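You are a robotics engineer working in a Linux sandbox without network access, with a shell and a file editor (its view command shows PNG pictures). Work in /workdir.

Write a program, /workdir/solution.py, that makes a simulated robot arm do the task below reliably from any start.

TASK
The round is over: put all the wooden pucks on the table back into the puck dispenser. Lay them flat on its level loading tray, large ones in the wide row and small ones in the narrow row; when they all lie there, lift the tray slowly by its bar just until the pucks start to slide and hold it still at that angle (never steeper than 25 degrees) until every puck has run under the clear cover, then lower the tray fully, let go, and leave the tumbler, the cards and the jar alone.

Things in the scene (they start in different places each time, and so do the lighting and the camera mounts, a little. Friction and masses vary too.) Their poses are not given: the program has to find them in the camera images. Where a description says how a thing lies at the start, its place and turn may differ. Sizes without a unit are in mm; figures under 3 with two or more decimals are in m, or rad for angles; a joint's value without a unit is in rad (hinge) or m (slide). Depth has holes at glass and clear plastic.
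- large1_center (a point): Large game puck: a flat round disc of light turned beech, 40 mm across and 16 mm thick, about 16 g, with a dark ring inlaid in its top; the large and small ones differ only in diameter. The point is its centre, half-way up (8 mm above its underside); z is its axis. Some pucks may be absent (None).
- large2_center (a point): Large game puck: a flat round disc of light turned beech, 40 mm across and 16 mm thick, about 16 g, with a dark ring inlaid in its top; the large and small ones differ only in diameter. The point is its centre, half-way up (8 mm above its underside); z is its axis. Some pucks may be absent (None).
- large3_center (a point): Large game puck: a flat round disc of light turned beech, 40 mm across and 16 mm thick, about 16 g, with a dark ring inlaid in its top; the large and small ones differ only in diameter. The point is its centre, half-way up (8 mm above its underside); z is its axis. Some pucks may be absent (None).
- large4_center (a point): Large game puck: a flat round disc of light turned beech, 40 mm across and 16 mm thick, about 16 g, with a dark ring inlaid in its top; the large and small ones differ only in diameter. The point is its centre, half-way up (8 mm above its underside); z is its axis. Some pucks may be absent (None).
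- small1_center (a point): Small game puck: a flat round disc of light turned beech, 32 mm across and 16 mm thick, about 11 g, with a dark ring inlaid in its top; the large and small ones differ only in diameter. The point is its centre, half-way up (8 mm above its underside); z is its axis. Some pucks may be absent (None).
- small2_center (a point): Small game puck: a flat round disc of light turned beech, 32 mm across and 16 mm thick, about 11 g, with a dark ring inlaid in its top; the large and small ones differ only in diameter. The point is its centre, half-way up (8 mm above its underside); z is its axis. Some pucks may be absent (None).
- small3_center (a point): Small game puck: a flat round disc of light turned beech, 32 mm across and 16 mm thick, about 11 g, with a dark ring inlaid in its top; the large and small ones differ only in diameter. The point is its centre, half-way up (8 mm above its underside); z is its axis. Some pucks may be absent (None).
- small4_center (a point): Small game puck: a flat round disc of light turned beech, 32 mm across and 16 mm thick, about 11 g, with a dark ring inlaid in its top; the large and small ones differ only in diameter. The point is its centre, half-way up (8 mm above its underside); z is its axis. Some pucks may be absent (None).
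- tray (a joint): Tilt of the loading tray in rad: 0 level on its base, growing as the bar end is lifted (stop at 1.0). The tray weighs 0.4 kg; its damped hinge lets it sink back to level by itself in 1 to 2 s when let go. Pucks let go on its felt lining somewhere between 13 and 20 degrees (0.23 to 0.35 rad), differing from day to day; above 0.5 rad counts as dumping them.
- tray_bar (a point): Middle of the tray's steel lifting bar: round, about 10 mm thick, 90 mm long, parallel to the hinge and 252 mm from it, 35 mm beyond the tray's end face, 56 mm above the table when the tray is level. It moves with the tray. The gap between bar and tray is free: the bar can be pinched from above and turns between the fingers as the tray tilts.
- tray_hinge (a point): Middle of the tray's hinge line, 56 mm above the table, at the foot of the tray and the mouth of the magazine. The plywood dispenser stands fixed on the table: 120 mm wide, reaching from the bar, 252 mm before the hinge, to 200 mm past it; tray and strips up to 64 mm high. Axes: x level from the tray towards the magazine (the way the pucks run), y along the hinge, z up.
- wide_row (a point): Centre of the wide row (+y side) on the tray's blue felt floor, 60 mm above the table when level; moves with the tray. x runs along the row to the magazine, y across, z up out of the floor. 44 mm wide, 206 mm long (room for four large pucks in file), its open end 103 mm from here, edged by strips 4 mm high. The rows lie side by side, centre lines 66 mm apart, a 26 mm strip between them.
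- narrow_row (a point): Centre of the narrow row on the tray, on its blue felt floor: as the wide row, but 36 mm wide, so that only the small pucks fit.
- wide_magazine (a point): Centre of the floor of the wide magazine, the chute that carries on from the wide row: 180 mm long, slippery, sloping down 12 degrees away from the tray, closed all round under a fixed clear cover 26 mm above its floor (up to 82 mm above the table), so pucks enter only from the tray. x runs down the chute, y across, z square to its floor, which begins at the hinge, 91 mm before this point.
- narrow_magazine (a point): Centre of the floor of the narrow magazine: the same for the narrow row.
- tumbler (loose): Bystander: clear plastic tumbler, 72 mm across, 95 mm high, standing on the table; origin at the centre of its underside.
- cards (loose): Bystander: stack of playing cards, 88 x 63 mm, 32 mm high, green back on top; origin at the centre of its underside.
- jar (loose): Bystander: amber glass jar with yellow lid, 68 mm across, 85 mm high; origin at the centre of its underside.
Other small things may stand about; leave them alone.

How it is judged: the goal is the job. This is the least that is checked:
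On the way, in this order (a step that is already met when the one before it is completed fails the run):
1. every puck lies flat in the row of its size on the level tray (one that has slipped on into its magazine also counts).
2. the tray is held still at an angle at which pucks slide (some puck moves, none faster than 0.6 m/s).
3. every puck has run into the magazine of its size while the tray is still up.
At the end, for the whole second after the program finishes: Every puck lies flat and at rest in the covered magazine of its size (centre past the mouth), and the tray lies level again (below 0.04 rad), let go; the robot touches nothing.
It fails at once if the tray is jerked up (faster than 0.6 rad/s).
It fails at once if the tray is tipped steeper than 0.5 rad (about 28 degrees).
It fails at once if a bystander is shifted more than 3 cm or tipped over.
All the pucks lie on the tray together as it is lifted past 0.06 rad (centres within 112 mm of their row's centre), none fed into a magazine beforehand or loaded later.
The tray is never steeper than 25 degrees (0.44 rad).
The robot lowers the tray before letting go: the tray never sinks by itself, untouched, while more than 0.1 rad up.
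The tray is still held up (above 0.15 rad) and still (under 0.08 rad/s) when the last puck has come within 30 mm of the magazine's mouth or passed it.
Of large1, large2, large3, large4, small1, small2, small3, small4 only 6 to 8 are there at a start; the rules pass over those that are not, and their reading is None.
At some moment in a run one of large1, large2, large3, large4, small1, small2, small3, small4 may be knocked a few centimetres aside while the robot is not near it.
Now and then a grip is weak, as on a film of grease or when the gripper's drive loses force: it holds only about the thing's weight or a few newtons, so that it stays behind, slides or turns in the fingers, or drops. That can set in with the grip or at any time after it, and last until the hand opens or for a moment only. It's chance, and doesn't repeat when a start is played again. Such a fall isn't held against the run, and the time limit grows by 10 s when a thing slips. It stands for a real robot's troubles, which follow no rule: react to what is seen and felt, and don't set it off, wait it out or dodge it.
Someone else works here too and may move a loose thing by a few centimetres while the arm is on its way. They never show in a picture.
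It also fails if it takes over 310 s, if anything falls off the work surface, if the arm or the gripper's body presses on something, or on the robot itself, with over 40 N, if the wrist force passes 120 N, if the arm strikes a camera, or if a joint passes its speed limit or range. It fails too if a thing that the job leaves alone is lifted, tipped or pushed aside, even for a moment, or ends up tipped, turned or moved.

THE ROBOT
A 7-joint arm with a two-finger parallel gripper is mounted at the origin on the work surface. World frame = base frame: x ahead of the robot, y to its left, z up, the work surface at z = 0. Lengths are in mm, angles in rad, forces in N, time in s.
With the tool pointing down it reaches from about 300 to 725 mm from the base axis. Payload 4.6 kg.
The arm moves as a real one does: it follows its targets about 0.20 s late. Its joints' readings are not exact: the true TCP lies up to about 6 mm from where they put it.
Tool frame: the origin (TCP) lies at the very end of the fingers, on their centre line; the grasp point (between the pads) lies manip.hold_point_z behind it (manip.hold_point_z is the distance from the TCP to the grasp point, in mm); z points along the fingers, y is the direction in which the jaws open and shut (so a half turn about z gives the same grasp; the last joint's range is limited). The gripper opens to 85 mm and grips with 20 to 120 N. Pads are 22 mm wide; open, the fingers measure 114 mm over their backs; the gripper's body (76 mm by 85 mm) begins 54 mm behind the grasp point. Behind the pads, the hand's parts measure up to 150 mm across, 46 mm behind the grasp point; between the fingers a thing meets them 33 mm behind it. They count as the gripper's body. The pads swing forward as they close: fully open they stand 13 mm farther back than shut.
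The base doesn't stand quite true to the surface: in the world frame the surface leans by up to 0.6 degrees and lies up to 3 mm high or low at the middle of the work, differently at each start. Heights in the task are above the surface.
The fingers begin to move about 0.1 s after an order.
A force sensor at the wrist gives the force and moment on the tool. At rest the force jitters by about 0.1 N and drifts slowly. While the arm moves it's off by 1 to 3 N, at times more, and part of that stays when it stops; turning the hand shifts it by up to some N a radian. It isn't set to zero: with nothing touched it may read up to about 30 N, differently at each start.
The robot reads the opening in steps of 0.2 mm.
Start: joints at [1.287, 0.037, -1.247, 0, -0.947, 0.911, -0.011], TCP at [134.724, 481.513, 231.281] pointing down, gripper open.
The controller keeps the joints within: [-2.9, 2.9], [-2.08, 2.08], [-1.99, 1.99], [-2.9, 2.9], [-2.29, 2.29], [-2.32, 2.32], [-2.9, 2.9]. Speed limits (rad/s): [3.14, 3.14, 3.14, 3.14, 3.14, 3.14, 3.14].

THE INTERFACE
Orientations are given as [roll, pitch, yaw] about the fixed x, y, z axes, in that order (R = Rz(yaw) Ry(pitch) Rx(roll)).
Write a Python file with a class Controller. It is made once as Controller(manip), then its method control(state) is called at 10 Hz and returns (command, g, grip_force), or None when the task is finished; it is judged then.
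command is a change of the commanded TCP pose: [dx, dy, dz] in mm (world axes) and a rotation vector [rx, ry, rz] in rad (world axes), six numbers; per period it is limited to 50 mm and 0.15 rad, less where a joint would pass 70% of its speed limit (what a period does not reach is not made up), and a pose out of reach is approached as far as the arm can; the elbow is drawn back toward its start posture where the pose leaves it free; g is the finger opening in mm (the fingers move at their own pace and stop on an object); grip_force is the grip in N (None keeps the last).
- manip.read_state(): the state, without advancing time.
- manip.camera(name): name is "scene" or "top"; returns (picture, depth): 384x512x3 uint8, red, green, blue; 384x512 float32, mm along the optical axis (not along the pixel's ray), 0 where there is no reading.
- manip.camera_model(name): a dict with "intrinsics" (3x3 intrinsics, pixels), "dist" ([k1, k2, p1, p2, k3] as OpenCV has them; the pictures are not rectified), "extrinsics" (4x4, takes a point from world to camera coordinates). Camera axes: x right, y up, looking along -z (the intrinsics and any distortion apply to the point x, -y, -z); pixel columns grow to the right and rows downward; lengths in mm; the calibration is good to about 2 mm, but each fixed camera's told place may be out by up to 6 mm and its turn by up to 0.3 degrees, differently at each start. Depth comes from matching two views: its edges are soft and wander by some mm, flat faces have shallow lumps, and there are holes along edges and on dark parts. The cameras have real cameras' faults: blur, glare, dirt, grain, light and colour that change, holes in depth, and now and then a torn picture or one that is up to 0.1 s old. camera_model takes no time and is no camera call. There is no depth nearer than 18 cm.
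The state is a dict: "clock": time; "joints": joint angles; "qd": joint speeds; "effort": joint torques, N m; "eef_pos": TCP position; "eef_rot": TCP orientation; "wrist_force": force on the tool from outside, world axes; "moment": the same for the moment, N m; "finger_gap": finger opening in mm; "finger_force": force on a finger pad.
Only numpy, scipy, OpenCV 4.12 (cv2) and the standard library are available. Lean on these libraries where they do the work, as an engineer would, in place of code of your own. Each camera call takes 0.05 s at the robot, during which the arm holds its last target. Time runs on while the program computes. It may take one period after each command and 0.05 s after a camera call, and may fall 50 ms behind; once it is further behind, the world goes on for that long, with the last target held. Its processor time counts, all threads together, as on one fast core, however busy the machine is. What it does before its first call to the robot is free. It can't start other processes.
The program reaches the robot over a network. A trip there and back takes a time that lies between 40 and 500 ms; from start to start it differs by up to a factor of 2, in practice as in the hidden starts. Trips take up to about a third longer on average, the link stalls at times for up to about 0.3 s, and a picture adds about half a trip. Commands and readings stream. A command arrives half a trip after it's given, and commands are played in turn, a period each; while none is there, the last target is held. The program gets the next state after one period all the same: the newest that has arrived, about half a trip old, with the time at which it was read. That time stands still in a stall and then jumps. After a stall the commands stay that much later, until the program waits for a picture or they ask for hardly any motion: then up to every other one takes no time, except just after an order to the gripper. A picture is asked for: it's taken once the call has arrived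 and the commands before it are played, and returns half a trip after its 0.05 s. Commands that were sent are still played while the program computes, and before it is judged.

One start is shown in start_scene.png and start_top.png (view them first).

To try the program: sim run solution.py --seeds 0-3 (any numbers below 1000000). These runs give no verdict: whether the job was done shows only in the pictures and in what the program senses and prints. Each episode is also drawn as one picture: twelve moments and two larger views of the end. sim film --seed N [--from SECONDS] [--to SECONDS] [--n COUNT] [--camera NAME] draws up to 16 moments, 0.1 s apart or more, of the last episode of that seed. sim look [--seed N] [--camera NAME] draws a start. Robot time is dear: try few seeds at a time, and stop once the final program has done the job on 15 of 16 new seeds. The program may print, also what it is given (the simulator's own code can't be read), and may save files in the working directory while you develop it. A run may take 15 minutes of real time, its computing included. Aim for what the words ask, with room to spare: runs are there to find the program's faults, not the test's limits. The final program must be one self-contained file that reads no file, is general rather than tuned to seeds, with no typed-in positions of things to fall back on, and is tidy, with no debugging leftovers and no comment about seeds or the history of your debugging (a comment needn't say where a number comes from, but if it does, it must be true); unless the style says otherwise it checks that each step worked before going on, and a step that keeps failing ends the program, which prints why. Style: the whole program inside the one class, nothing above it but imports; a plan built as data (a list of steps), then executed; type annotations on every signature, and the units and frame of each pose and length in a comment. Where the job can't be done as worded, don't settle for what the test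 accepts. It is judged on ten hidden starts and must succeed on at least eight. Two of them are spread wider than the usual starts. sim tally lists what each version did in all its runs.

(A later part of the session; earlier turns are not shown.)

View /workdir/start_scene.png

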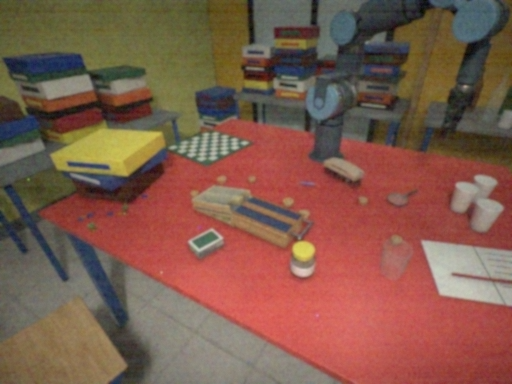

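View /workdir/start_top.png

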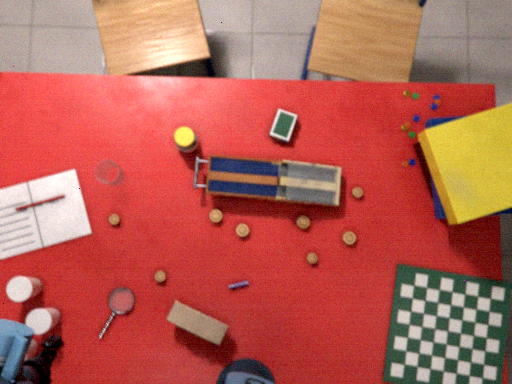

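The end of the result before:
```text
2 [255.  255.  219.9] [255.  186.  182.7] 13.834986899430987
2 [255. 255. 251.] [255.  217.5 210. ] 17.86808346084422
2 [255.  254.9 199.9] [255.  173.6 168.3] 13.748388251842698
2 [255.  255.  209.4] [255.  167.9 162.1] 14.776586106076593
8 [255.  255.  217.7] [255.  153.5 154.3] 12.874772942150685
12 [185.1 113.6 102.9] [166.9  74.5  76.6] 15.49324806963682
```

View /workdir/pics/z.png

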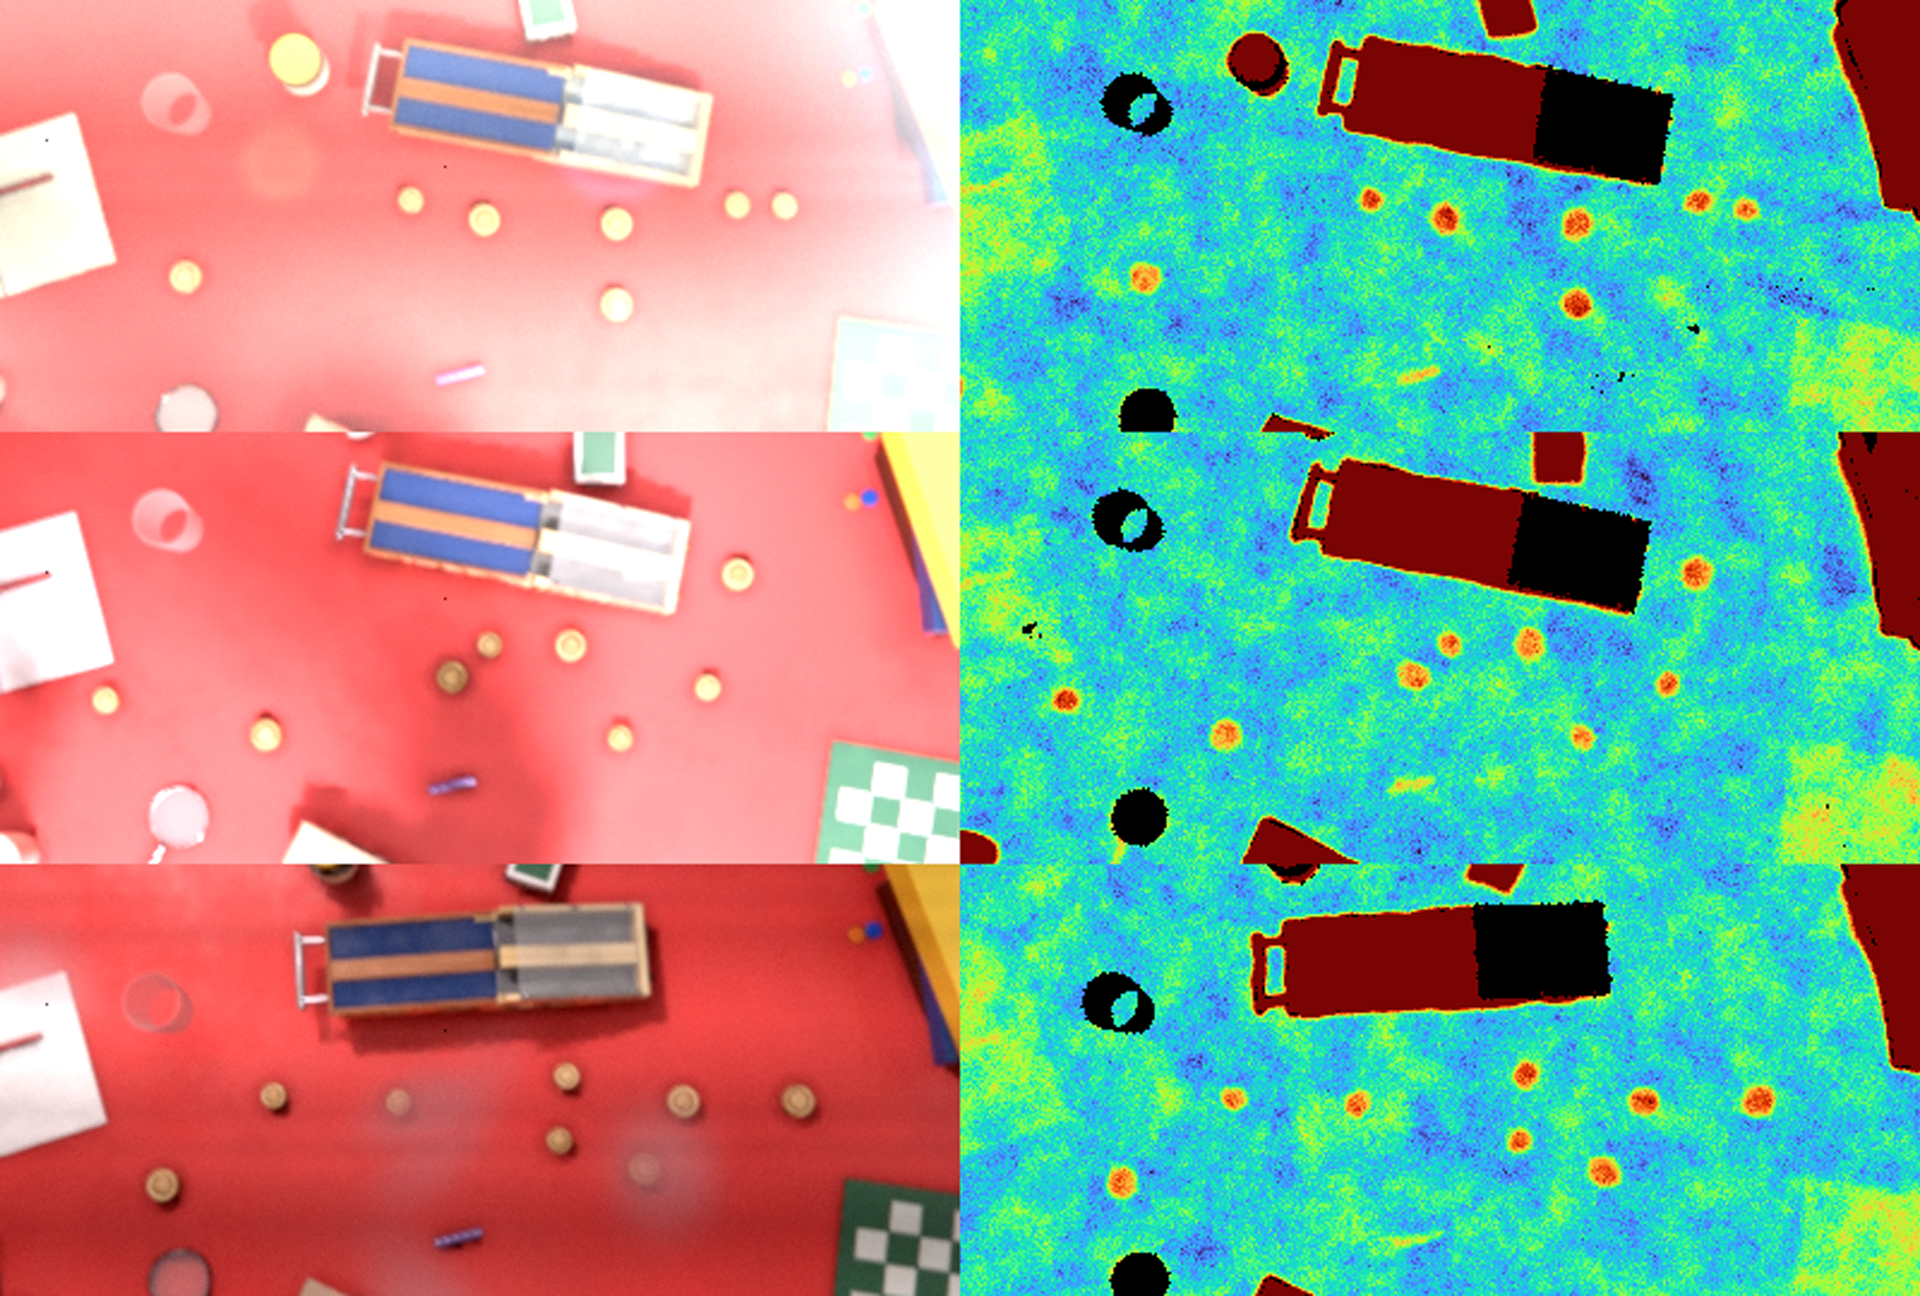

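```bash
cd /workdir; PYTHONPATH=dev python3 - <<'E'
from ed import *
R('''                fit = optimize.least_squares(misfit, tray, x_scale=[1.0, 1.0, 0.01], ftol=1e-4)
''','''                leeway = np.array([8.0, 8.0, 0.05])
                fit = optimize.least_squares(misfit, tray, x_scale=leeway, ftol=1e-4,
                                             bounds=(tray - leeway, tray + leeway))
''')
R('0.7 * np.abs','0.4 * np.abs')
F('_find_pucks','    def _colours_along','''
    def _find_pucks(self, colour: np.ndarray, heights: np.ndarray) -> list[dict]:
        """Find wood-coloured spots that the backdrop lacks, and keep those shaped like pucks."""
        backdrop = self._relit_backdrop(colour)
        wood, behind = (2.0 * picture[..., 1] - picture[..., 2] for picture in (colour, backdrop))
        # Where glare washes the table out, height stands in for colour.
        xy = self._ground(self.THICKNESS)
        glare = np.clip((backdrop[..., 1] - 190.0) / 50.0, 0.0, 1.0) * ~self._over_dispenser(xy, 20.0)
        wood = wood + 5.0 * glare * np.clip(np.nan_to_num(heights), 0.0, 20.0)
        change = np.maximum(wood - behind, 0.0)
        spots = cv2.GaussianBlur(change, (0, 0), 3.0) - cv2.GaussianBlur(change, (0, 0), 6.0)
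        peaks = np.argwhere((spots == ndimage.maximum_filter(spots, 9)) & (spots > 5.0)
                            & self._in_reach(xy))
        pucks = []
        for index, peak in enumerate(peaks):
            # The pixels round this peak that are nearer to it than to any other.
            window = np.clip(peak + np.mgrid[-9:10, -9:10].reshape(2, -1).T,
                             0, np.array(wood.shape) - 1)
            distances = np.linalg.norm(window[:, None] - peaks, axis=2)
            own = (distances.argmin(axis=1) == index) & (distances[:, index] < 9.5)
            core = tuple(window[distances[:, index] < 2.9].T)
            puck = self._measure_puck(tuple(peak), core, tuple(window[own].T),
                                      colour, heights, wood, behind)
            if puck is not None:
                pucks.append(puck)
        return pucks

    def _measure_puck(self, peak: tuple, core: tuple, patch: tuple, colour: np.ndarray,
                      heights: np.ndarray, wood: np.ndarray, behind: np.ndarray) -> Optional[dict]:
        """The puck at a spot, if it is one; `peak`, `core` and `patch` index its pixels."""
        above_tray = self._ground(self.FLOOR + 10.0, peak)
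        raised = self._over_dispenser(above_tray, 0.0)
        over_magazine = raised and self._to_tray(self.tray_seen, above_tray)[0] > 0.0
        red, green, blue = mean_colour = colour[core].mean(axis=0)
        if green > red + 5.0 or blue > green + 5.0:
            return None
        readings = heights[core][np.isfinite(heights[core])]
        if len(readings) > 8:
            top = float(np.median(readings))
            if top - np.nanpercentile(heights[patch], 25) < 6.0:
                return None
        elif not over_magazine and self._warmth(mean_colour) > 0.12 and green > blue + 12.0:
            top = raised * self.FLOOR + self.THICKNESS
        else:
            return None
        if raised and top < 48.0 and not over_magazine:
            raised = False
        standing = top - raised * self.FLOOR
        if not 8.0 < standing < 48.0:
            return None
        if standing < 24.0 and not over_magazine:
            top = raised * self.FLOOR + self.THICKNESS
        points = self._ground(top - 2.0, patch)
        centre, diameter, misfit = self._fit_disc(points, wood[patch], behind[patch],
                                                  self._ground(top - 2.0, peak))
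        bright = points[(wood[patch] - behind[patch]) > 0.5 * np.mean(wood[core] - behind[core])]
        if len(bright) < 20:
            return None
        spreads, directions = np.linalg.eigh(np.cov(bright.T))
        stretch = spreads[1] / max(spreads[0], 1.0)
        on_edge = standing > 24.0 and 2.2 < stretch < 12.0 and 20.0 < diameter < 40.0
        self.Q.append((centre, diameter, misfit, float(np.median(readings)) if len(readings) else -1, top - np.nanpercentile(heights[patch], 25), stretch, self._warmth(mean_colour)))
        if not on_edge and not (misfit < 0.55 and stretch < 2.2 and 26.0 < diameter < 46.0):
            return None
        return {"xy": centre, "top": top, "size": self.LARGE if diameter > 36.5 else self.SMALL,
                "axis": np.arctan2(directions[1, 0], directions[0, 0]) if on_edge else None}
''')
R('''        if raised and top < 48.0 and not over_magazine:
            raised = False
''','''        raised = raised and top > self.FLOOR - 12.0  # or it lies on the table, close by
''')
R('''        if standing < 24.0 and not over_magazine:''','''        if standing < 24.0 and not (raised and over_magazine):''')
R('''    def _colours_along(self, colour: np.ndarray, x: np.ndarray, y: float,
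                       height: Any) -> np.ndarray:
        """The picture's colours along a line of points (tray-frame x, y and height)."""''','''    def _sample(self, picture: np.ndarray, x: np.ndarray, y: float, height: Any) -> np.ndarray:
        """A top picture's values along a line of points (tray-frame x, y and height)."""''')
R('cv2.GaussianBlur(colour.astype(np.float32), (0, 0), 0.8)','cv2.GaussianBlur(picture.astype(np.float32), (0, 0), 0.8)')
F('_watch_rows','    @staticmethod','''
    def _watch_rows(self, colour: np.ndarray, depth: np.ndarray) -> tuple[np.ndarray, bool]:
        """Colours at each mm of the tilted rows' centre lines, and whether they show no puck."""
        along = np.arange(self.ROW_END + 10.0, self.ROW_MOUTH - 8.0)
        above = self.FLOOR + 0.75 * self.THICKNESS - self.HINGE_HEIGHT
        x, height = (np.c_[along, np.full(len(along), above)] @ self._axes(-self.tilt)).T
        height += self.HINGE_HEIGHT
        backdrop, heights = self._relit_backdrop(colour), np.nan_to_num(self._heights(depth))
        strip = self._sample(heights, x, np.mean(list(self.ROW_Y.values())), height - 8.0)
        rows, wood = [], 0
        for y in self.ROW_Y.values():
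            rows.append(self._sample(colour, x, y, height))
            felt = self._sample(backdrop, along, y, self.FLOOR)
            rise = self._sample(heights, x, y, height) - strip
            warm = self._warmth(rows[-1]) > self._warmth(felt) + 0.1
            wood += np.count_nonzero(warm & (rise > 5.0) & (rise < 25.0))
        self.Wd = wood
        return np.array(rows), wood < 10
''')
R('self._colours_along(c, *line)','self._sample(c, *line)')
R('''            colour, _ = self._photograph(1)
            before, (rows, empty) = rows, self._watch_rows(colour)''','''            colour, depth = self._photograph(1)
            before, (rows, empty) = rows, self._watch_rows(colour, depth)''')
W()
t=open('dev/t2.py').read()
t=t.replace("col,_=c._photograph(1);w=c._wood_in_rows(col)","col,d=c._photograph(1);w,e=c._watch_rows(col,d);mv=c._have_moved(getattr(c,'pw',w),w);c.pw=w").replace("*[''.join('#' if v else '.' for v in x[::3]) for x in w]","c.Wd,e,mv")
t=t.replace("for q in c.Q: print","for q in c.Q*(len(c.pucks)!=c.total): print")
open('dev/t2.py','w').write(t)
E
OMP_NUM_THREADS=1 python3 dev/t3.py;OMP_NUM_THREADS=1 python3 dev/t2.py data/r_218599834.pkl
```

```text
0 [ 621.39 -107.94   -1.71] 7 3 [25. 25. 25. 19. 25. 25. 25.] []
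1 [658.94 -77.16  -1.7 ] 9 5 [ 25.  25.  25.  22.  25.  25.  25.  25. -14.] []
2 [ 642.48 -105.99   -1.76] 7 4 [25. 25. 25. 25. 25. 25. 25.] [array([32.63,  0.57, 43.28, 39.34,  1.07,  0.05])]
3 [616.99 -60.62  -1.67] 7 4 [25. 25. 25. 25. 25. 25. 25.] []
4 [599.92  -7.72  -1.75] 7 4 [25. 25. 25. 25. 25. 25. 25.] []
5 [ 642.39 -114.32   -1.63] 7 4 [25. 25. 25. 25. 25. 25. 25.] []
6 [617.48 -81.28  -1.42] 8 4 [25. 25. 25. 25. 25. 25. 25. 25.] [array([14.35,  0.66, 43.16, 44.57,  3.76,  0.12])]
7 [622.66 -52.53  -1.62] 6 3 [25. 23. 25. 25. 25. 25.] []
8 [634.34 -70.3   -1.74] 8 4 [25. 25. 25. 25. 25. 25. 25. 25.] []
9 [635.23 -38.04  -1.56] 6 3 [25. 25. 25. 25. 25. 25.] []
10 [ 654.89 -135.49   -1.74] 7 3 [25. 25. 25. 25. 25. 25. 25.] []
11 [642.64 -71.48  -1.74] 6 3 [25. 25. 25. 25. 25. 25.] []
12 [666.39 -24.6   -1.51] 8 4 [25. 25. 25. 25. 25. 25. 25. 25.] []
13 [654.58 -95.17  -1.57] 8 4 [25. 25. 25. 25. 25. 25. 25. 25.] []
14 [ 649.38 -131.33   -1.73] 8 4 [25. 25. 25. 25. 25. 25. 25. 25.] []
15 [628.33 -95.87  -1.62] 8 4 [25. 25. 24. 25. 25. 25. 25. 25.] []
16 [535.32  25.94  -1.49] 6 2 [25. 25. 20. 25. 25. 25.] []
17 [ 657.75 -134.55   -1.64] 8 4 [14. 22. 25. 25. 25. 25. 25. 25.] []
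18 [626.48 -54.1   -1.75] 7 3 [ 25.  25.  25.  25.  25. -12.  25.] []
19 [623.49  12.14  -1.66] 8 4 [25. 22. 25. 25. 25. 25. 25. 25.] [array([16.4 ,  0.68, 46.42, 44.12,  2.22,  0.21]), array([67.99,  0.43, -1.  , 15.96,  1.79,  0.43]), array([54.01,  0.51, -1.34, 17.55,  4.29,  0.34])]
20 [657.75   4.97  -1.53] 8 4 [25. 15.  9. 18. 25. 25. 25. 25.] []
21 [527.81  -1.74  -1.64] 6 2 [25. 25. 15. 11. 25. 25.] [array([55.02,  0.52, 31.27, 31.44,  3.22,  0.08])]
22 [667.49  -9.69  -1.58] 8 4 [25. 25. 25. 25. 25. 25. 25. 25.] []
23 [651.08 -69.16  -1.67] 6 3 [25. 11. 20. 25. 25. 25.] []
24 [602.55  -9.18  -1.51] 6 3 [11. 25. 25. 25. 25. 25.] [array([73.44,  0.42, -1.  , 17.06,  2.14,  0.43]), array([65.07,  0.35, -1.  , 18.47,  1.83,  0.44])]
25 [ 499.79 -170.25   -1.61] 6 3 [25. 25. 25. 25.  9.  9.] []
26 [ 528.16 -148.25   -1.39] 7 3 [17. 16. 25. 25. 22. 25. 25.] [array([57.21,  0.56, 30.66, 29.31,  3.11,  0.08])]
27 [656.54 -11.89  -1.49] 6 3 [25. 25. 25. 25. 25. 25.] []
28 [668.72 -82.26  -1.52] 6 3 [25. 25. 25. 25. 25. 25.] []
29 [661.2  -79.73  -1.65] 8 4 [22.  9. 25. 25. 25. 25. 25. 25.] []
[28.78  0.1  10.86 13.01  1.01  0.04] [44.83  0.41 47.14 44.55  1.69  0.48] [34.2  38.02 33.89 33.75 33.62 33.61]
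data/r_218599834.pkl
0.1 7 0.4
32.1 7 0.13
48.6 7 0.13
64.1 7 0.15
72.9 7 0.14
90.3 7 0.14
104.5 7 0.14
120.4 7 0.14
140.7 7 0.18
150.4 0.198 195 False False False [0.02] 0.04
151.4 0.206 205 False True False [0.18 0.02] 0.03
152.4 0.214 3 True True True [0.18 0.08] 0.03
153.5 0.222 3 True False True [0.19 0.17] 0.02
154.5 0.23 4 True False True [0.18 0.16] 0.02
155.5 0.238 1 True False True [0.2  0.17] 0.02
156.6 0.246 5 True False True [0.19 0.15] 0.02
157.6 0.254 3 True False True [0.19 0.17] 0.02
158.6 0.262 3 True False True [0.18 0.17] 0.02
159.6 0.27 3 True False True [0.19 0.15] 0.02
167.4 0 0.11
     [-254.71   37.18] [14.22  0.88 46.83 46.54 26.51  0.19]
     [-255.38  -31.93] [13.62  0.85 44.85 44.73 23.07  0.17]
```

```bash
cd /workdir; PYTHONPATH=dev python3 - <<'E'
from ed import *
R('''        keep = (self._over_dispenser(self._ground(0.0), 5.0)
                | self._over_dispenser(self._ground(self.COVER_TOP), 5.0))
''','''        x, y = np.moveaxis(self._to_tray(self.tray_seen, self._ground(self.HINGE_HEIGHT)), -1, 0)
        keep = ((x > -self.BAR_RADIUS - 10.0) & (x < 0.0) & (np.abs(y) < self.BAR_HALF_LENGTH + 5.0)
                | self._over_dispenser(self._ground(0.0), 5.0)
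                | self._over_dispenser(self._ground(self.COVER_TOP), 5.0))
''')
R('''        self.total = len(self.pucks)
''','''        self.pucks = [p for p in self.pucks if p["top"] == self.THICKNESS]
        self.total = len(self.pucks)
''')
R('''        if not on_edge and not (misfit < 0.55 and stretch < 2.2 and 26.0 < diameter < 46.0):
''','''        flat = standing < 39.0 and stretch < 2.2 and misfit < 0.55 and 26.0 < diameter < 46.0
        if not (flat or on_edge):
''')
R('wood < 10','wood < 14')
R('''        x, y = np.meshgrid(np.linspace(self.TRAY_END, self.MAGAZINE_END, 84),
                           np.linspace(-self.HALF_WIDTH, self.HALF_WIDTH, 25))
''','''        x, y = np.meshgrid(np.linspace(-self.BAR_RADIUS - 5.0, self.MAGAZINE_END, 92),
                           np.linspace(-self.HALF_WIDTH, self.HALF_WIDTH, 25))
        y = np.where(x < self.TRAY_END - 2.0, y * self.BAR_HALF_LENGTH / self.HALF_WIDTH, y)
''')
W()
t=open('dev/tail.py').read()
t=t.replace("        s.fake.append({'xy':s._from_tray(s.tray_seen,l),'top':76.0,'size':s.held[0]})\n","")
t=t.replace("for p in s.pucks if p['top']>20])","for p in s.pucks if p['top']>20][-8:]) if VERBOSE or len(s.pucks)!=s.total or not s._loose_pucks() else None")
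t=t.replace("s.P('picked'","s.pk=('picked'").replace("s.P('placed',l,","s.P(*s.pk,'placed',l,")
t+='''    def _watch_rows(s,c,d):
        r=super()._watch_rows(c,d); s.tr=getattr(s,'tr',[]); mv=bool(s.tr) and s._have_moved(s.pr,r[0]); s.pr=r[0]
        s.tr.append(f"{s.tilt:.3f}:{s.Wd}{'*' if mv else ''}"); return r
    def _lower_tray(s):
        s.P('pour',' '.join(getattr(s,'tr',[])),np.array(getattr(s,'S',[])),'bar off',s._to_tray(s.tray_arm,s.bar_pose[:2])); s.tr=[]
        yield from super()._lower_tray()
        s.P('lowered dz',round(s.target[2]-30-s.bar_pose[2],1))
'''
open('dev/tail.py','w').write(t)
E
OMP_NUM_THREADS=1 python3 dev/t3.py | awk '{print $1,$5,$6}' | tail -31 | xargs; echo "VERBOSE=False" > dev/extra.py; cat solution.py dev/tail.py dev/extra.py > dev/run.py; sim run dev/run.py --seeds 11,12,35,36
```

```text
0 -1.71] 7 1 ] 8 2 -1.76] 7 3 7 4 4 7 4 5 -1.63] 7 6 8 4 7 6 3 8 8 4 9 6 3 10 -1.74] 7 11 6 3 12 8 4 13 8 4 14 -1.73] 8 15 8 4 16 6 2 17 -1.64] 8 18 6 2 19 8 4 20 8 4 21 6 2 22 8 4 23 6 3 24 6 3 25 -1.61] 6 26 -1.39] 7 27 6 3 28 6 3 29 8 4 [28.78 1.01 0.04]
seed 11: stopped at 114.61 s: the force at the wrist passed 120 N (114.61 s, 0.72 s of it while the program computed)
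  peaks (forces smoothed over 0.04 s; joint_speed as a share of its limit): {'wrist_N': 120.29, 'joint_speed': 0.47}; upsets: ['small1 knocked at 24.0 s']
  printed:
    /workdir/data/r_219479648.pkl
    0.0   seen 4 []
    18.2 tray [ 642.64 -106.02   -1.76] arm-seen [ 4.8   2.72 -2.72] floor [ 1.27  2.03 53.59] cam slope 5.241099068385595 shift -1.5
    31.5 picked [433.88 389.34] 40.0 16.0 gap 38.0 shift -1.0 placed [-182.   31.] excess 1.0
    34.0   seen 6 []
    49.1 picked [506.12  -6.3 ] 40.0 16.0 gap 38.0 shift -0.8 placed [-182.   31.] excess 9.4
    51.6   seen 3 []
    64.8 picked [532.3   91.59] 40.0 16.0 gap 30.0 shift -0.7 placed [-186.  -35.] excess 0.5
    67.1   seen 5 [(40, -180.6, 29.5, 92.70234379613521), (32, -186.1, -35.1)]
    78.7 picked [705.1   65.98] 40.0 92.70234379613521 gap 37.5 shift -0.7 placed [-170.   31.] excess 17.7
    80.9   seen 5 [(40, -173.2, 29.7, 92.12321706492367), (32, -186.1, -35.1)]
    92.6 picked [703.91  58.64] 40.0 92.12321706492367 gap 37.7 shift -0.7 placed [-170.   31.] excess 17.1
    94.8   seen 5 [(32, -186.1, -35.2)]
    114 s, lay every puck in its row: the arm cannot reach its target
seed 12: ran (169.92 s, 1.43 s of it while the program computed)
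  peaks (forces smoothed over 0.04 s; joint_speed as a share of its limit): {'wrist_N': 29.76, 'joint_speed': 0.42}; upsets: ['large3 knocked at 15.6 s']
  printed:
    /workdir/data/r_219479860.pkl
    0.6   seen 8 []
    17.4 tray [658.93 -77.13  -1.7 ] arm-seen [-1.85 -2.51  3.5 ] floor [ 3.3   7.66 57.8 ] cam slope 1.9225993872522404 shift -0.6
    30.6 picked [482.8  333.63] 40.0 16.0 gap 38.0 shift -0.2 placed [-182.   31.] excess -2.0
    46.3 picked [541.93 157.65] 40.0 16.0 gap 38.0 shift 0.3 placed [-134.   31.] excess -1.9
    63.0 picked [ 504.34 -132.17] 40.0 16.0 gap 38.0 shift 1.0 placed [-86.  31.] excess 1.4
    79.6 picked [ 453.14 -178.3 ] 40.0 16.0 gap 38.0 shift 1.4 placed [-38.  31.] excess 1.3
    94.9 picked [496.84 209.31] 32.0 16.0 gap 29.8 shift 1.0 placed [-186.  -35.] excess 1.2
    109.8 picked [513.19  79.68] 32.0 16.0 gap 29.8 shift 1.1 placed [-138.  -35.] excess 1.5
    126.2 picked [ 496.97 -246.06] 32.0 16.0 gap 29.8 shift 1.2 placed [-90. -35.] excess 1.4
    142.7 picked [ 486.97 -310.29] 32.0 16.0 gap 29.8 shift 1.3 placed [-42. -35.] excess 1.4
    145.1   seen 8 [(40, -180.6, 31.4), (40, -133.7, 31.5), (40, -86.5, 31.1), (40, -38.3, 31.2), (32, -185.2, -34.7), (32, -137.4, -34.7), (32, -91.4, -35.1), (32, -43.4, -34.7)]
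    161.2 pour 0.160:224 0.167:213 0.174:214 0.181:199* 0.181:182* 0.181:149* 0.181:79* 0.181:2* 0.181:3 0.181:5 0.181:3 0.181:3 [0.14 0.11] bar off [-249.97    0.  ]
    165.7 lowered dz 2.8
    168.1   seen 0 []
    Done: 8 pucks are in the magazines and the tray is level
seed 35: ran (175.19 s, 1.05 s of it while the program computed)
  peaks (forces smoothed over 0.04 s; joint_speed as a share of its limit): {'wrist_N': 35.49, 'joint_speed': 0.45}; upsets: ['large2 was moved 22 mm at 2.1 s']
  printed:
    /workdir/data/r_219479663.pkl
    0.0   seen 7 []
    17.7 tray [ 528.17 -148.26   -1.39] arm-seen [-2.15  0.55 -0.26] floor [-7.13 -1.06 56.63] cam slope -6.647836404037976 shift -9.4
    24 s, lay every puck in its row: the fingers closed on no puck
    38.5 picked [423.89 203.17] 40.0 16.0 gap 38.0 shift -8.9 placed [-182.   31.] excess 1.3
    53.9 picked [564.47 124.64] 40.0 16.0 gap 38.0 shift -9.1 placed [-134.   31.] excess 1.2
    72.6 picked [ 507.34 -441.22] 40.0 16.0 gap 38.0 shift -8.8 placed [-86.  31.] excess 1.4
    88.2 picked [564.22 424.11] 32.0 16.0 gap 29.8 shift -9.7 placed [-186.  -35.] excess 1.2
    98 s, lay every puck in its row: the grip is too weak to carry the puck
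    116.6 picked [ 416.13 -200.77] 32.0 16.0 gap 29.8 shift -8.4 placed [-138.  -35.] excess 1.8
    132.1 picked [ 290.89 -309.88] 32.0 16.0 gap 29.8 shift -8.0 placed [-90. -35.] excess 1.7
    149.2 picked [ 560.95 -403.93] 32.0 16.0 gap 29.8 shift -8.5 placed [-42. -35.] excess 1.3
    151.4   seen 7 [(40, -87.4, 31.6), (40, -133.5, 31.5), (40, -180.9, 31.6), (32, -42.6, -34.7), (32, -91.4, -34.9), (32, -139.2, -34.6), (32, -185.5, -34.7)]
    167.1 pour 0.160:63 0.167:55 0.174:52 0.181:106* 0.181:118* 0.181:129* 0.181:32* 0.181:6* 0.181:12 0.181:5 0.181:0 0.181:30 0.181:3 [0.15 0.14] bar off [-249.84    0.  ]
    171.5 lowered dz 2.4
    173.3   seen 0 []
    Done: 7 pucks are in the magazines and the tray is level
seed 36: ran (156.45 s, 0.62 s of it while the program computed)
  peaks (forces smoothed over 0.04 s; joint_speed as a share of its limit): {'wrist_N': 34.57, 'joint_speed': 0.6}; upsets: ['large4 knocked at 57.3 s']
  printed:
    /workdir/data/r_219479681.pkl
    0.2   seen 6 []
    18.6 tray [ 499.79 -170.27   -1.61] arm-seen [ 1.35  5.46 -0.05] floor [ -0.24 -11.25  59.07] cam slope 2.749468267612603 shift -1.8
    32.5 picked [412.57 216.26] 40.0 16.0 gap 38.0 shift -1.4 placed [-182.   31.] excess 1.5
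    47.1 picked [417.8  109.32] 40.0 16.0 gap 37.8 shift -1.2 placed [-134.   31.] excess 1.7
    65.5 picked [ 418.01 -422.63] 40.0 16.0 gap 38.0 shift -1.7 placed [-82.  31.] excess 1.6
    77.8 picked [535.98  -6.66] 40.0 76.0 gap 37.7 shift -1.7 placed [-182.   31.] excess 0.8
    93.0 picked [540.82 132.89] 32.0 16.0 gap 29.8 shift -1.5 placed [-186.  -35.] excess 1.1
    109.0 picked [ 371.68 -227.82] 32.0 16.0 gap 29.8 shift -1.7 placed [-138.  -35.] excess 1.0
    125.3 picked [ 369.11 -289.04] 32.0 16.0 gap 29.8 shift -2.0 placed [-90. -35.] excess 1.2
    127.4   seen 6 [(40, -182.5, 31.6), (40, -124.8, 32.0), (40, -84.4, 31.2), (32, -185.2, -34.8), (32, -139.3, -34.6), (32, -91.4, -34.4)]
    148.0 pour 0.160:50 0.167:39 0.174:38 0.181:32 0.188:12 0.195:56* 0.195:111* 0.195:101* 0.195:67* 0.195:20* 0.195:20 0.195:29 0.195:27 0.195:14 0.195:29 0.202:18 0.209:14 0.216:10 [0.16 0.15] bar off [-249.39   -0.  ]
    152.7 lowered dz 2.3
    154.6   seen 0 []
    Done: 6 pucks are in the magazines and the tray is level
seed 11 drawn, picture: /workdir/pics/film_44_11.png
seed 12 drawn, picture: /workdir/pics/film_44_12.png
seed 35 drawn, picture: /workdir/pics/film_44_35.png
seed 36 drawn, picture: /workdir/pics/film_44_36.png
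4 run
```

```bash
cd /workdir; cat > dev/t5.py <<'E'
import sys,pickle,numpy as np
sys.path.insert(0,'.')
from solution import Controller
class M:
    def __init__(s,d): s.d=d
    def camera_model(s,n): return s.d['models'][n]
for f in sys.argv[1:]:
    r=pickle.load(open(f,'rb'));c=Controller(M(r));c.table=r['table'];c.tray_seen=r['tray_seen'];out={}
    for t,n,tilt,im,d in r['pics']:
        if n!='top' or (tilt==0 and t>1):continue
        d=d.astype('f4');d[d==0]=np.nan;h=c._heights(d);xy=c._to_tray(c.tray_seen,c._ground(np.nan_to_num(h)))
        k=(abs(xy[...,1]+2)<7)&(xy[...,0]<-15)&(xy[...,0]>-200)&(abs(h-64+xy[...,0]*tilt)<20)
        out.setdefault(round(tilt,3),[]).append((-np.polyfit(xy[k][:,0],h[k],1)[0],np.median((h[k]-64)/-xy[k][:,0]),xy[k][:,0].min()))
    print(f,{k:np.mean(v,0).round(3).tolist() for k,v in out.items()})
E
python3 dev/t5.py data/r_218599834.pkl data/r_219479860.pkl data/r_219479663.pkl; python3 dev/lg.py data/r_219479860.pkl 21.5 30.6 2; sim film --seed 11 --from 94 --to 114.6 --n 16
```

View /workdir/pics/film_44_11.png

```text
data/r_218599834.pkl {0.0: [0.014, -0.018, -199.436], np.float64(0.198): [0.214, 0.183, -159.732], np.float64(0.206): [0.231, 0.189, -158.955], np.float64(0.214): [0.267, 0.218, -159.238], np.float64(0.222): [0.25, 0.226, -153.992], np.float64(0.23): [0.237, 0.208, -158.909], np.float64(0.238): [0.287, 0.226, -155.927], np.float64(0.246): [0.244, 0.236, -156.166], np.float64(0.254): [0.305, 0.253, -158.745], np.float64(0.262): [0.278, 0.255, -153.525], np.float64(0.27): [0.289, 0.266, -156.84]}
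data/r_219479860.pkl {0.0: [0.019, 0.002, -199.687], np.float64(0.16): [0.201, 0.159, -157.973], np.float64(0.167): [0.227, 0.166, -154.894], np.float64(0.174): [0.232, 0.17, -158.06], np.float64(0.181): [0.211, 0.194, -155.877]}
data/r_219479663.pkl {0.0: [-0.007, -0.003, -199.6], np.float64(0.16): [0.333, 0.156, -79.243], np.float64(0.167): [0.251, 0.179, -76.473], np.float64(0.174): [0.2, 0.164, -76.947], np.float64(0.181): [0.273, 0.183, -76.51]}
21.62 [479.51 330.5   -5.3    1.44] [0.08 0.12 4.  ] [ 0.03 -0.47  0.27] 62.0 61.9 0.0 0.0 [-0.07  0.01  0.03]
21.82 [479.51 330.5   -7.48   1.44] [0.07 0.1  4.  ] [-0.16  0.    0.69] 62.0 61.9 0.0 0.0 [-0.02  0.04  0.03]
22.02 [479.51 330.5   -9.64   1.44] [0.06 0.11 4.  ] [-0.07 -0.    0.55] 62.0 61.9 0.0 0.0 [-0.03  0.04  0.04]
22.22 [479.51 330.5   -9.8    1.44] [0.06 0.11 2.  ] [0.11 0.28 0.62] 62.0 61.9 0.0 0.0 [-0.02  0.03  0.02]
22.42 [479.51 330.5  -11.21   1.44] [0.07 0.08 2.  ] [-0.22  0.16  0.2 ] 62.0 61.9 0.0 0.0 [-0.02  0.06  0.  ]
22.62 [479.51 330.5  -12.15   1.44] [0.09 0.13 2.  ] [-0.14  0.04  0.3 ] 62.0 61.9 0.0 0.0 [-0.09 -0.03  0.02]
22.82 [479.51 330.5    0.11   1.44] [  0.15   0.15 -10.65] [-3.78 -3.75 15.72] 62.0 61.9 7.7 0.0 [-0.12 -0.05 -0.26]
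23.02 [479.51 330.5    0.11   1.44] [ 0.34  0.29 -9.82] [ 0.4   0.08 -0.01] 62.0 61.9 0.0 0.0 [-0.74 -0.61 -0.3 ]
23.22 [479.51 330.5    0.11   1.44] [ 0.11  0.14 -2.15] [-0.58  0.16  0.66] 62.0 61.9 0.0 0.0 [-0.18 -0.11 -0.3 ]
23.42 [479.51 330.5    0.11   1.44] [ 0.06  0.1  -0.36] [-0.25  0.09  0.25] 0.0 61.9 0.0 0.0 [-0.03  0.02 -0.33]
23.62 [479.51 330.5    0.11   1.44] [0.04 0.13 0.01] [ 0.04 -0.02  0.05] 0.0 43.8 0.0 0.0 [ 0.   -0.01 -0.32]
23.82 [479.51 330.5    0.11   1.44] [0.23 0.23 0.41] [-0.1   0.01  0.39] 0.0 38.0 40.1 0.0 [-0.33 -0.25 -0.14]
24.02 [479.51 330.5    8.11   1.44] [ 0.2   0.21 -7.59] [0.07 0.25 0.75] 0.0 38.0 40.1 0.0 [-0.27 -0.21 -0.04]
24.22 [479.51 330.5   20.92   1.44] [ -0.32  -0.15 -18.24] [-0.23  0.16  0.02] 0.0 38.0 40.1 0.0 [ 0.74  0.68 -0.04]
24.42 [479.51 330.5   64.98   1.44] [ -0.06   0.04 -54.16] [-0.14 -0.13 -0.23] 0.0 38.0 40.1 0.0 [ 0.27  0.27 -0.03]
24.62 [479.51 330.5  109.03   1.44] [ -0.03   0.06 -75.9 ] [-0.17 -0.28  0.21] 0.0 38.0 40.1 0.0 [0.69 0.64 0.08]
24.82 [487.81 325.8  117.84   1.44] [ -7.52   5.29 -40.03] [-0.83  0.98  0.73] 0.0 38.0 40.1 0.0 [-0.57 -0.47  0.04]
25.02 [528.69 299.71 117.84   1.44] [-47.59  31.03  -8.29] [-0.35  0.52  0.4 ] 0.0 39.8 3.3 0.0 [-1.01 -0.87  1.01]
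25.22 [591.23 249.07 117.84   1.44] [-92.08  70.09  -0.83] [-1.19  1.16 -0.48] 0.0 39.8 3.3 0.0 [0.5  0.44 1.59]
25.42 [648.74 187.75 117.84   1.44] [-102.49   99.34    0.29] [-0.22  0.05 -0.48] 0.0 39.8 3.2 0.0 [0.76 0.55 1.29]
25.62 [693.65 125.74 117.84   1.44] [-88.53 110.34   0.47] [0.8  0.41 1.13] 0.0 39.8 3.2 0.0 [0.78 0.48 0.62]
25.82 [711.06  96.91 117.84   1.44] [-50.88  76.97   0.39] [-0.72  0.01 -0.06] 0.0 39.8 3.2 0.0 [0.77 0.35 0.05]
26.02 [711.06  96.91 100.75   1.44] [-14.94  24.65  17.01] [ 0.09 -0.52 -0.2 ] 0.0 39.8 3.2 0.0 [ 0.86  0.32 -1.28]
26.22 [711.06  96.91  83.67   1.44] [-2.57  3.71 29.4 ] [-0.27 -0.32  0.2 ] 0.0 39.8 3.2 0.0 [ 0.83  0.3  -1.08]
26.42 [711.06  96.91  83.67   1.44] [-0.39  1.17 12.42] [-0.58  0.32 -0.62] 0.0 39.8 3.2 0.0 [0.28 0.09 0.61]
26.62 [711.06  96.91  83.67   1.44] [-0.26  0.53  2.14] [-0.12  0.14  0.51] 0.0 39.8 3.2 0.0 [0.64 0.19 0.53]
26.82 [711.06  96.91  80.33   1.44] [0.07 0.25 4.  ] [-0.14 -0.01  0.21] 0.0 39.8 3.2 0.0 [-0.15  0.02  0.2 ]
27.02 [711.06  96.91  78.26   1.44] [0.1  0.15 4.  ] [0.17 0.06 0.33] 0.0 39.8 3.2 0.0 [-0.18 -0.02  0.03]
27.22 [711.06  96.91  76.26   1.44] [0.07 0.11 4.  ] [-0.41  0.16  0.32] 0.0 39.8 3.2 0.0 [-0.05  0.01 -0.01]
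27.42 [711.06  96.91  73.93   1.44] [0.05 0.1  4.  ] [-0.16  0.15  0.41] 0.0 39.8 3.2 0.0 [ 0.02  0.03 -0.01]
27.62 [711.06  96.91  71.83   1.44] [0.06 0.12 4.  ] [-0.45  0.06 -0.17] 0.0 39.8 3.2 0.0 [-0.03  0.03  0.06]
27.82 [711.06  96.91  69.62   1.44] [0.05 0.11 4.  ] [-0.36 -0.    0.23] 0.0 39.8 3.2 0.0 [0.02 0.04 0.01]
28.02 [711.06  96.91  67.47   1.44] [0.07 0.08 4.  ] [-0.05 -0.01  0.28] 0.0 39.8 3.2 0.0 [-0.04  0.05 -0.03]
28.22 [711.06  96.91  65.31   1.44] [0.06 0.09 4.  ] [-0.09  0.03  0.28] 0.0 39.8 3.2 0.0 [-0.01  0.05  0.  ]
28.42 [711.06  96.91  63.12   1.44] [0.05 0.1  4.  ] [-0.04  0.17  0.54] 0.0 39.8 3.2 0.0 [ 0.01  0.04 -0.  ]
28.62 [711.06  96.91  62.97   1.44] [0.04 0.09 2.  ] [-0.   -0.05  0.14] 0.0 39.8 3.2 0.0 [ 0.04  0.04 -0.01]
28.82 [711.06  96.91  61.55   1.44] [0.04 0.07 2.  ] [-0.32  0.19  0.22] 0.0 39.8 3.2 0.0 [ 0.03  0.07 -0.04]
29.02 [711.06  96.91  60.6    1.44] [0.07 0.11 2.  ] [ 0.17 -0.04  0.41] 0.0 39.8 3.2 0.0 [-0.05  0.01 -0.  ]
29.22 [711.06  96.91  59.62   1.44] [0.06 0.1  2.  ] [-0.44 -0.06  0.89] 0.0 39.8 3.3 0.0 [-0.02  0.04  0.02]
29.42 [711.06  96.91  58.54   1.44] [0.07 0.1  2.  ] [-0.29  0.3   0.84] 0.0 39.8 3.2 0.0 [-0.03  0.01 -0.  ]
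29.62 [711.06  96.91  57.54   1.44] [0.07 0.11 2.  ] [ 0.1  -0.03  0.92] 0.0 39.8 3.2 0.0 [-0.05  0.02  0.02]
29.82 [711.06  96.91  59.65   1.44] [ 0.65  0.17 -0.3 ] [-0.41  0.01 10.9 ] 0.0 40.1 5.3 0.0 [-1.57 -0.38 -0.02]
30.02 [711.06  96.91  59.65   1.44] [ 0.9  0.2 -0. ] [-1.03  0.19 11.78] 50.0 38.3 42.2 0.0 [-2.19 -0.54 -0.01]
30.22 [711.06  96.91  63.81   1.44] [ 0.68  0.17 -4.38] [-0.13  0.1   0.33] 50.0 50.0 0.0 0.0 [-1.56 -0.37 -0.01]
30.42 [711.06  96.91  80.48   1.44] [ -0.12   0.08 -20.81] [-0.29 -0.42  0.35] 50.0 50.0 0.0 0.0 [ 0.5   0.16 -0.  ]
picture: /workdir/pics/part_2_11.png
```

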